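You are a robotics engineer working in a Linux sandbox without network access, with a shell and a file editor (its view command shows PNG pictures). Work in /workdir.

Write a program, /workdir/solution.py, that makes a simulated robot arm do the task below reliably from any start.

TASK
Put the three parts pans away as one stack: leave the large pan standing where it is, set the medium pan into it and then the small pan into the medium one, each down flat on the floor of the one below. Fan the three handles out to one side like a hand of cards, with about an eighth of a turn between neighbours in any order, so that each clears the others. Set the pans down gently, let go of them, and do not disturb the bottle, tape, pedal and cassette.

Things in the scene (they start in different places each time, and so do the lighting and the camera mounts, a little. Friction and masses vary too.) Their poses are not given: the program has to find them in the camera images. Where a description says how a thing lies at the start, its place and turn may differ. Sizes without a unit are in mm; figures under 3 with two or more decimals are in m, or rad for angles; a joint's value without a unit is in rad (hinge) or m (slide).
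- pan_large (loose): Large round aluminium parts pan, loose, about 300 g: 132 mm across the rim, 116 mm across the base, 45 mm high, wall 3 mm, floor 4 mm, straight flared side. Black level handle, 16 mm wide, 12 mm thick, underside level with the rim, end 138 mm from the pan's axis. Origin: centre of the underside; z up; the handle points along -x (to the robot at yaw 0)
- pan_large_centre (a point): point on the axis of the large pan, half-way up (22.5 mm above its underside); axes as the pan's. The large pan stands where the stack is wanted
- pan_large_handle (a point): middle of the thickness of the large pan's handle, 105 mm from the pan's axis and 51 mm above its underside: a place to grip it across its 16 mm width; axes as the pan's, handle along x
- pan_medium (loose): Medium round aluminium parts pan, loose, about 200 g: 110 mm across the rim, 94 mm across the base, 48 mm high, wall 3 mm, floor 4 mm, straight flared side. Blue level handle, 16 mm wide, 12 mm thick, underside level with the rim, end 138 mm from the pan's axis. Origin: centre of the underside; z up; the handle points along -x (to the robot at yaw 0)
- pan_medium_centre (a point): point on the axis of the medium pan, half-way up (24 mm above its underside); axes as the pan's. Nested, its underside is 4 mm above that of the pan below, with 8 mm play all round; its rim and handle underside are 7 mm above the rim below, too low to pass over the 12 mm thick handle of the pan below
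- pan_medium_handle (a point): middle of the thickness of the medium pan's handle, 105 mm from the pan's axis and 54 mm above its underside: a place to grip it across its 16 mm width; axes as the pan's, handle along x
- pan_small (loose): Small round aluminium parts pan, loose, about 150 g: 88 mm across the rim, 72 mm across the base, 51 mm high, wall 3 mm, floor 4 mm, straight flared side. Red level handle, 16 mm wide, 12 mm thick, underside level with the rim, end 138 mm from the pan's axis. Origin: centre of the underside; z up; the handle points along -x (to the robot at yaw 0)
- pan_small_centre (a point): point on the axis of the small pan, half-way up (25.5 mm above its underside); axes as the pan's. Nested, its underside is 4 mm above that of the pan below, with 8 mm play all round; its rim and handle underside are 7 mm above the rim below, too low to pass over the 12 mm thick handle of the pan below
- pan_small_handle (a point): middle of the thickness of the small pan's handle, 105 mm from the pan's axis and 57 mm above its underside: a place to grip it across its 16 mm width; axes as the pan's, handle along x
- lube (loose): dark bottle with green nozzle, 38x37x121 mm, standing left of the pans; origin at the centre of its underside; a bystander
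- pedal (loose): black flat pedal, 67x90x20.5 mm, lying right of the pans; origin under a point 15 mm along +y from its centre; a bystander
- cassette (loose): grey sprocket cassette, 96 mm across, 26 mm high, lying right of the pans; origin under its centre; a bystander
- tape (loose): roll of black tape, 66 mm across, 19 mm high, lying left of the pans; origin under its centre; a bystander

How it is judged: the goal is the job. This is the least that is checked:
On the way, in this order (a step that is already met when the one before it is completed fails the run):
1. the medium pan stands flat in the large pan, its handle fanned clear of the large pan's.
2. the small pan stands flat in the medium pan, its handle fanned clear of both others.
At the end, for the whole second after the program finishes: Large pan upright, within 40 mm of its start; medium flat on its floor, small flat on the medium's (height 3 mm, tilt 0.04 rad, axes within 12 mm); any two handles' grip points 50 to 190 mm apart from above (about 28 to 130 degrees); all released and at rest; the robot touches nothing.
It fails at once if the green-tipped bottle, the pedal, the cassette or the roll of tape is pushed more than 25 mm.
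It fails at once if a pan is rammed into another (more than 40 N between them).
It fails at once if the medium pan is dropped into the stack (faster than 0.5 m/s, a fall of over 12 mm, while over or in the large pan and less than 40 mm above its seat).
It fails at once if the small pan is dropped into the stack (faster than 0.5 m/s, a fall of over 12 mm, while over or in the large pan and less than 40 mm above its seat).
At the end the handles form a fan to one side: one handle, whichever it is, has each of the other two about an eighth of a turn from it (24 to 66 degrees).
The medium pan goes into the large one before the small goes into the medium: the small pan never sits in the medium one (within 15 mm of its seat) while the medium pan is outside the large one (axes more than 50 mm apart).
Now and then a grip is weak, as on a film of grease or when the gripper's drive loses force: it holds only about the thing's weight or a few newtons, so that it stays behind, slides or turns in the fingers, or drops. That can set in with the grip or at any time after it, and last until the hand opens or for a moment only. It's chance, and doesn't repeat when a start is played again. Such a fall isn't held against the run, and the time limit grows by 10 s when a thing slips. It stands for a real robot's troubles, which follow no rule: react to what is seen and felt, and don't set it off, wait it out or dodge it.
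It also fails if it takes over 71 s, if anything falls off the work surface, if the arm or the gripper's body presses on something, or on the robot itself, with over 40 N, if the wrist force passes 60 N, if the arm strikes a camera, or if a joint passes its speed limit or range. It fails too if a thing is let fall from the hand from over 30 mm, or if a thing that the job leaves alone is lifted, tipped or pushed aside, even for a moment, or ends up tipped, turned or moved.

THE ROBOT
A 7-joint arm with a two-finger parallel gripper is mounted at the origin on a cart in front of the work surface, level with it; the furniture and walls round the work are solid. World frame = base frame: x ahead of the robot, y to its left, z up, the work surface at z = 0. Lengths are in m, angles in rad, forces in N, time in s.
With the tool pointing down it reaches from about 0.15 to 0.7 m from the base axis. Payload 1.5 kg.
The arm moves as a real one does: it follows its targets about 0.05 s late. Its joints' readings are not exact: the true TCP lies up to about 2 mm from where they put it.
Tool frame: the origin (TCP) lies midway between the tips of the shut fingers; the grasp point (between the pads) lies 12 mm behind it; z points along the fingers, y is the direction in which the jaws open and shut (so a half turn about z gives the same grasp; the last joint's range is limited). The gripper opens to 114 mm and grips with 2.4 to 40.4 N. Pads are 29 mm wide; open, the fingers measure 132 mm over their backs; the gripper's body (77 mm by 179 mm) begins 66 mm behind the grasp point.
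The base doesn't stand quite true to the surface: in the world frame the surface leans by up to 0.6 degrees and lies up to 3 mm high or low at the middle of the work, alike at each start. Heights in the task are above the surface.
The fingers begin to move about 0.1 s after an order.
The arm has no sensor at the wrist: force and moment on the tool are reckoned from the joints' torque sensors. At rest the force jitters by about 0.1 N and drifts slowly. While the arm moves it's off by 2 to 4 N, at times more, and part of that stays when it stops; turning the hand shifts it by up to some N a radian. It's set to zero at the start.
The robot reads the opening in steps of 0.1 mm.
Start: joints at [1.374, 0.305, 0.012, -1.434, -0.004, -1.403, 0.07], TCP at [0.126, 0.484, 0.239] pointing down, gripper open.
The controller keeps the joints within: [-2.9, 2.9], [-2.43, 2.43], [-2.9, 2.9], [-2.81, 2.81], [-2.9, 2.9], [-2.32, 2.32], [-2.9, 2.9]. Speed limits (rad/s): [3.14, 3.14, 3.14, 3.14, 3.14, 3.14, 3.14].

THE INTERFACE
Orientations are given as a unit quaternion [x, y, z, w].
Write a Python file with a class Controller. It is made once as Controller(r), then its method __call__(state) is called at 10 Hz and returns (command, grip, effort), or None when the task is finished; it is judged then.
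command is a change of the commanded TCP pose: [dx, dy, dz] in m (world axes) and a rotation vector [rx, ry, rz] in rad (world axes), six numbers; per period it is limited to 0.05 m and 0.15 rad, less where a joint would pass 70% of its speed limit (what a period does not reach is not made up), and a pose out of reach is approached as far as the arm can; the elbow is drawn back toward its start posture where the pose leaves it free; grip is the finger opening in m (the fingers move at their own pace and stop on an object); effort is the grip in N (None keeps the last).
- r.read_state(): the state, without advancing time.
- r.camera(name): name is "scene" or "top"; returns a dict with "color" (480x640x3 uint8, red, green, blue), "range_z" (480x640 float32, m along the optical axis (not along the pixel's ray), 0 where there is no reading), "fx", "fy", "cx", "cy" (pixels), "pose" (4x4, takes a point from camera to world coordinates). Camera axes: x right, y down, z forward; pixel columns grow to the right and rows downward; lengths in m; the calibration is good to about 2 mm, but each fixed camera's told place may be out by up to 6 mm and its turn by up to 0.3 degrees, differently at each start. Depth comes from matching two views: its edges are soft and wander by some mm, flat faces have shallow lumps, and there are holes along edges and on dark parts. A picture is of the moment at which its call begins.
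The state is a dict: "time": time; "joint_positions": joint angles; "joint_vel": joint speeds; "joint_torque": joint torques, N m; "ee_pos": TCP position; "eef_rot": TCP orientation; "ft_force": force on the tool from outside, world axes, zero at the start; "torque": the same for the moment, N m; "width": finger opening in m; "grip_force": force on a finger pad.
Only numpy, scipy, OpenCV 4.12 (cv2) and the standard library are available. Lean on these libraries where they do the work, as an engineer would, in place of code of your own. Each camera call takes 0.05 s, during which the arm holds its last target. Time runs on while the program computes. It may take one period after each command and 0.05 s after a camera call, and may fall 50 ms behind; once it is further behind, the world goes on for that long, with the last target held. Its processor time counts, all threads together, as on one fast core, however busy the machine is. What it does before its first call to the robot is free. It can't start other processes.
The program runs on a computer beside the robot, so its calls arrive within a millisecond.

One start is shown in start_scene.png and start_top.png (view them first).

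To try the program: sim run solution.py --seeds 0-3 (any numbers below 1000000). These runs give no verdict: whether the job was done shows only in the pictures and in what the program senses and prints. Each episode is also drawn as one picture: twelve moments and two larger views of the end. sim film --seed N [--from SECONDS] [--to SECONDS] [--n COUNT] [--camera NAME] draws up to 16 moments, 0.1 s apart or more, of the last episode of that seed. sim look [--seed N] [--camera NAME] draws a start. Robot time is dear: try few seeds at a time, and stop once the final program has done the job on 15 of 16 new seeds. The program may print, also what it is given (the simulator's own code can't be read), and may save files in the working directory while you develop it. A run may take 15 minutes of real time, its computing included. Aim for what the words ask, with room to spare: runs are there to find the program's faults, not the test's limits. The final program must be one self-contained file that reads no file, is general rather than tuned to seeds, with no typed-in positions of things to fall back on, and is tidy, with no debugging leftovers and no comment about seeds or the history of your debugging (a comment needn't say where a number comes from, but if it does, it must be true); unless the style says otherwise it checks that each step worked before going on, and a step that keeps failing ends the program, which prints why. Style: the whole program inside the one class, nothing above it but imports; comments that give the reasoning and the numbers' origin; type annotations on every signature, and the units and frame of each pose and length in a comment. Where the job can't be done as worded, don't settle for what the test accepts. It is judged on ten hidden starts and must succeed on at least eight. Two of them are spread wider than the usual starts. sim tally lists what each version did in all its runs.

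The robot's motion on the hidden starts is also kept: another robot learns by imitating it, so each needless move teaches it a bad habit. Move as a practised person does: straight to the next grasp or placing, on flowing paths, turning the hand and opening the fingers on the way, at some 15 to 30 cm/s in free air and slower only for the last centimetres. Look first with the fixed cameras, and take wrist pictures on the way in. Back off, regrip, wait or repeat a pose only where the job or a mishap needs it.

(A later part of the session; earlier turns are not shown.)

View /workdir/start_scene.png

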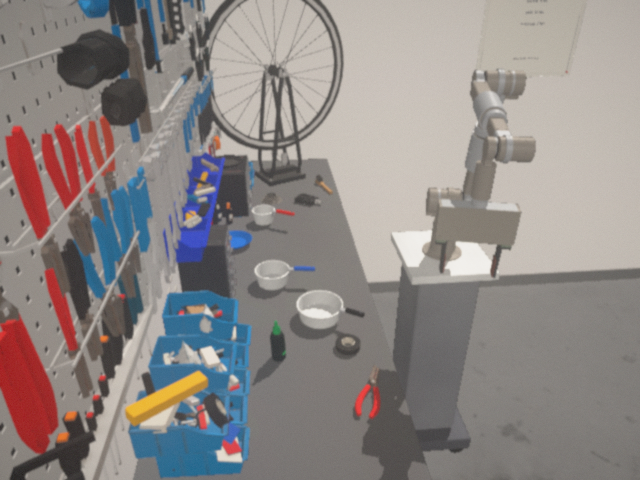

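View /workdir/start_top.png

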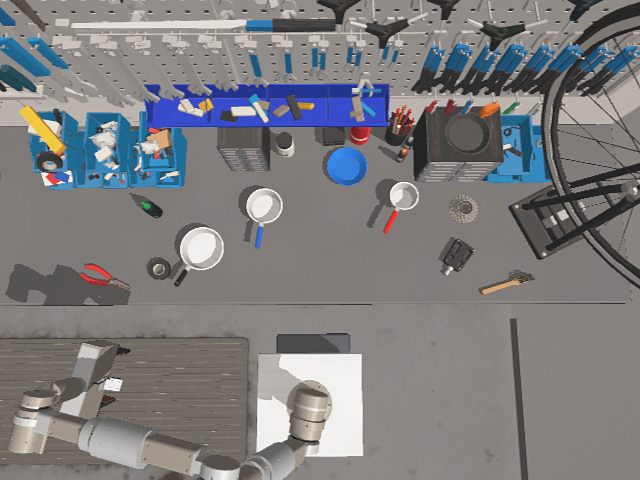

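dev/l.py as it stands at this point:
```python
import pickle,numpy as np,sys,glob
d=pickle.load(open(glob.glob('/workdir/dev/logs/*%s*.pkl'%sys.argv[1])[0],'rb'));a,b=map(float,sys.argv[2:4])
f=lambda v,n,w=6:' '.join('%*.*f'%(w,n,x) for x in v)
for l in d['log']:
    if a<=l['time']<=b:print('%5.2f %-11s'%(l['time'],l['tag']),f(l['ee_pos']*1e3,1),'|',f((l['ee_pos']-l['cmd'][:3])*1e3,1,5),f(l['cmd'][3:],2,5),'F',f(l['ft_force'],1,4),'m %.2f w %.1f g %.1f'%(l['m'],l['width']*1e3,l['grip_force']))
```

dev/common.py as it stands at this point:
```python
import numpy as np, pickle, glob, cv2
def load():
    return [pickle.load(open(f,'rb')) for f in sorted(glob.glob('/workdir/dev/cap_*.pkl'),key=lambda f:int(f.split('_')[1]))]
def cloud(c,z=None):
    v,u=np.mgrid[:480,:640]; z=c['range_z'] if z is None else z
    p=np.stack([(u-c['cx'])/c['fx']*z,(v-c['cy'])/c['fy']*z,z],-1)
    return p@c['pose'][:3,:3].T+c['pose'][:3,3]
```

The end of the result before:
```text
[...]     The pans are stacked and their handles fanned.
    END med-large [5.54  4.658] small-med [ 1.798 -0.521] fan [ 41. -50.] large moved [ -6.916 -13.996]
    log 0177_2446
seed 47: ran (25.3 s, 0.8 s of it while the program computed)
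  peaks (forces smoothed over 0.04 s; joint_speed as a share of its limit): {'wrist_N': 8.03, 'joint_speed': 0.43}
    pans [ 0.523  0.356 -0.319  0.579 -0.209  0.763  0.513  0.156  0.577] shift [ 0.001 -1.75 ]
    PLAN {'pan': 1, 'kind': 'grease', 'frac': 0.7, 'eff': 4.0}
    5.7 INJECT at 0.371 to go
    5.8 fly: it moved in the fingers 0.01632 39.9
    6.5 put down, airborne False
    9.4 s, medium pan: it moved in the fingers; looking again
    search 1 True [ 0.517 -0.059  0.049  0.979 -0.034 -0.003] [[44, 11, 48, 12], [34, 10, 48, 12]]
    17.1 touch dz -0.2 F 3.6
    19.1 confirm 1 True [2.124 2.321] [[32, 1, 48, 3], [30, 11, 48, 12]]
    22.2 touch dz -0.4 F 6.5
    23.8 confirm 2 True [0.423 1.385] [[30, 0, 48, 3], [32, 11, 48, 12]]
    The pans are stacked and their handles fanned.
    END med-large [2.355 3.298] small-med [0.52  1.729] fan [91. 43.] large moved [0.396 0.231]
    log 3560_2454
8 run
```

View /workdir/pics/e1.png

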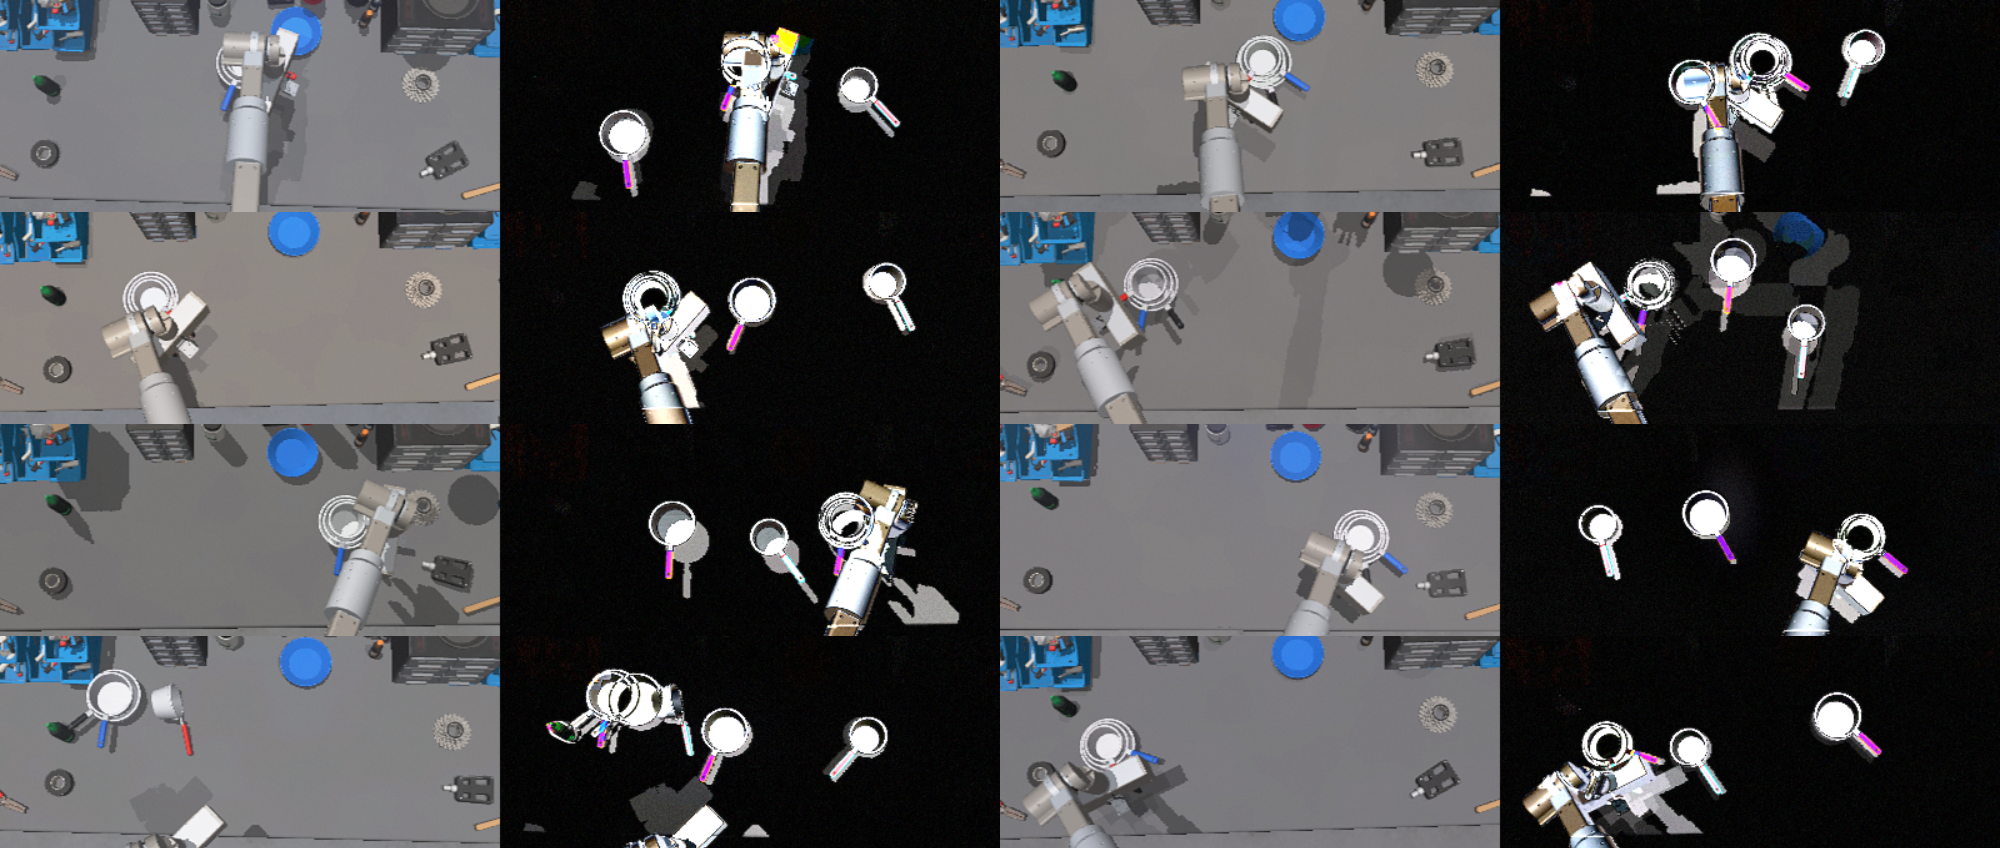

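```bash
cd /workdir; sim film --seed 40 --from 11.6 --to 14.6 --n 16 --camera top; python3 dev/l.py 2963 11.4 14.5; cd dev; cat > v4.py <<'E'
from common import *
V=[v for g in sorted(glob.glob('logs/v2963*')) for v in pickle.load(open(g,'rb')) if 11.5<v['time']<16]
o=[cv2.resize((v['color'][140:260,140:300] if v['name']=='top' else v['color'][210:330,190:350])[...,::-1],None,fx=3,fy=3,interpolation=2) for v in V];print([(v['name'],round(v['time'],1)) for v in V])
cv2.imwrite('../pics/e1.png',np.hstack(o))
E
python3 v4.py; ls ../pics | grep part
```

View /workdir/pics/e1.png

```text
picture: /workdir/pics/part_1_40.png
11.44 _fly         542.2   89.9  127.8 |  -8.5 -42.5   3.8  0.58  0.00 F -0.9 -1.7 -1.0 m 0.86 w 15.8 g 39.8
11.59 _fly         546.3  114.3  126.9 |  -8.4 -45.7   4.4  0.66  0.00 F -2.4 -2.7 -2.9 m 3.30 w 15.8 g 39.8
11.74 _fly         551.4  138.9  124.9 |  -8.2 -47.7   4.8  0.73  0.00 F -2.1 -5.5 -3.1 m 3.58 w 15.8 g 39.8
11.84 _fly         559.7  169.0  122.9 |  -4.4 -41.7   6.2  0.79  0.00 F  3.0 -1.4 -0.3 m -0.69 w 16.2 g 39.9
11.94 _halt        564.4  190.4  121.1 |   0.3 -20.3   0.0  0.79  0.00 F -1.1 -2.3  1.0 m -1.01 w 17.1 g 39.9
12.09 _halt        558.9  216.4  119.0 |  -5.2   5.8  -2.1  0.79  0.00 F -3.5  1.1 -2.1 m 3.36 w 15.8 g 40.0
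12.19 _halt        563.8  212.0  120.6 |  -0.3   1.4  -0.5  0.79  0.00 F -0.5  0.8 -1.2 m 0.72 w 15.8 g 40.0
12.29 _halt        564.9  205.8  121.0 |   0.8  -4.9  -0.0  0.79  0.00 F  1.4 -1.8 -2.4 m 0.79 w 15.8 g 40.0
12.49 _put_down    563.3  209.0  120.9 |  -1.4  -4.1  -0.2  0.79  0.00 F  0.7 -1.3 -2.1 m 1.51 w 15.8 g 40.0
12.59 _put_down    564.1  211.0  120.7 |  -1.9  -6.3  -0.3  0.79  0.00 F  0.8 -1.7 -1.4 m 1.17 w 15.8 g 40.0
12.69 _put_down    565.9  213.7  120.7 |  -1.2  -7.9  -0.3  0.79  0.00 F -0.6 -2.5 -1.1 m 0.32 w 15.8 g 40.0
12.79 _put_down    566.7  219.2  120.6 |  -1.6  -6.7  -0.5  0.79  0.00 F  0.8 -1.7 -2.6 m 1.20 w 15.8 g 40.0
12.89 _put_down    567.4  223.3  120.6 |  -2.1  -6.8  -0.5  0.79  0.00 F -1.2 -3.1 -0.7 m 1.56 w 15.8 g 40.0
12.99 _put_down    570.0  223.9  120.9 |  -0.6 -10.4  -0.2  0.80  0.00 F -0.6 -1.8 -1.5 m 2.36 w 15.8 g 40.0
13.09 _put_down    571.1  225.0  121.3 |  -0.6 -13.1   0.7  0.80  0.00 F -2.3 -6.9  0.5 m 3.39 w 15.8 g 40.0
13.19 _put_down    572.4  225.7  121.5 |   0.7 -12.4   5.4  0.80  0.00 F -4.6 -8.4  2.8 m 3.98 w 15.8 g 40.0
13.29 _put_down    573.6  225.4  120.7 |   1.9 -12.7   9.0  0.80  0.00 F -5.9 -10.4  8.2 m 2.01 w 15.8 g 40.0
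13.39 _let_go      576.6  224.9  119.6 |   4.9 -13.2   0.0  0.80  0.00 F -3.7 -11.9 11.0 m 0.02 w 15.8 g 40.0
13.49 _let_go      577.7  225.2  119.8 |   6.0 -12.9   0.2  0.80  0.00 F -2.5 -9.2  8.3 m -1.25 w 15.8 g 40.0
13.59 _let_go      575.0  240.0  119.7 |   3.3   1.9   0.1  0.80  0.00 F  1.3 -1.5 -0.4 m -0.26 w 22.7 g 0.3
13.69 _withdraw    568.7  247.3  119.5 |  -3.0   9.2  -3.6  0.80  0.00 F -0.3 -0.5 -1.1 m 1.04 w 33.6 g 0.0
13.79 _withdraw    571.4  244.3  120.5 |  -0.3   6.1 -12.9  0.80  0.00 F -0.2 -0.6 -0.2 m -0.68 w 44.8 g 0.0
13.89 _withdraw    570.9  240.3  124.5 |  -0.8   2.2 -26.1  0.80  0.00 F  0.6 -1.4 -0.9 m 0.51 w 49.4 g 0.0
13.99 _withdraw    571.9  237.2  137.2 |   1.4  -0.4 -29.4  0.80  0.00 F  2.0 -1.8 -2.9 m 0.63 w 49.9 g 0.0
14.09 _withdraw    572.2  237.5  154.9 |  10.0   3.4 -21.9  0.80  0.00 F  0.7 -0.8  0.1 m -0.45 w 50.0 g 0.0
14.19 _withdraw    567.6  236.0  169.1 |  21.3   8.4 -14.9  0.80  0.00 F  0.0 -2.5 -0.2 m 0.23 w 50.0 g 0.0
14.29 _withdraw    556.1  230.9  179.8 |  32.9  13.0  -8.4  0.80  0.00 F  1.3 -0.7 -0.0 m 0.22 w 50.0 g 0.0
14.39 _withdraw    537.3  223.2  185.9 |  39.7  16.0  -3.7  0.80  0.00 F  2.2 -1.0 -0.7 m -1.29 w 50.0 g 0.0
14.49 _withdraw    512.0  212.9  189.2 |  37.3  15.1  -0.3  0.80  0.00 F  1.6 -0.5  0.3 m 0.10 w 50.0 g 0.0
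[('scene', 11.6), ('scene', 11.9), ('top', 12.3), ('scene', 12.3), ('top', 15.3), ('scene', 15.3)]
part_0_33.png
part_1_40.png
```

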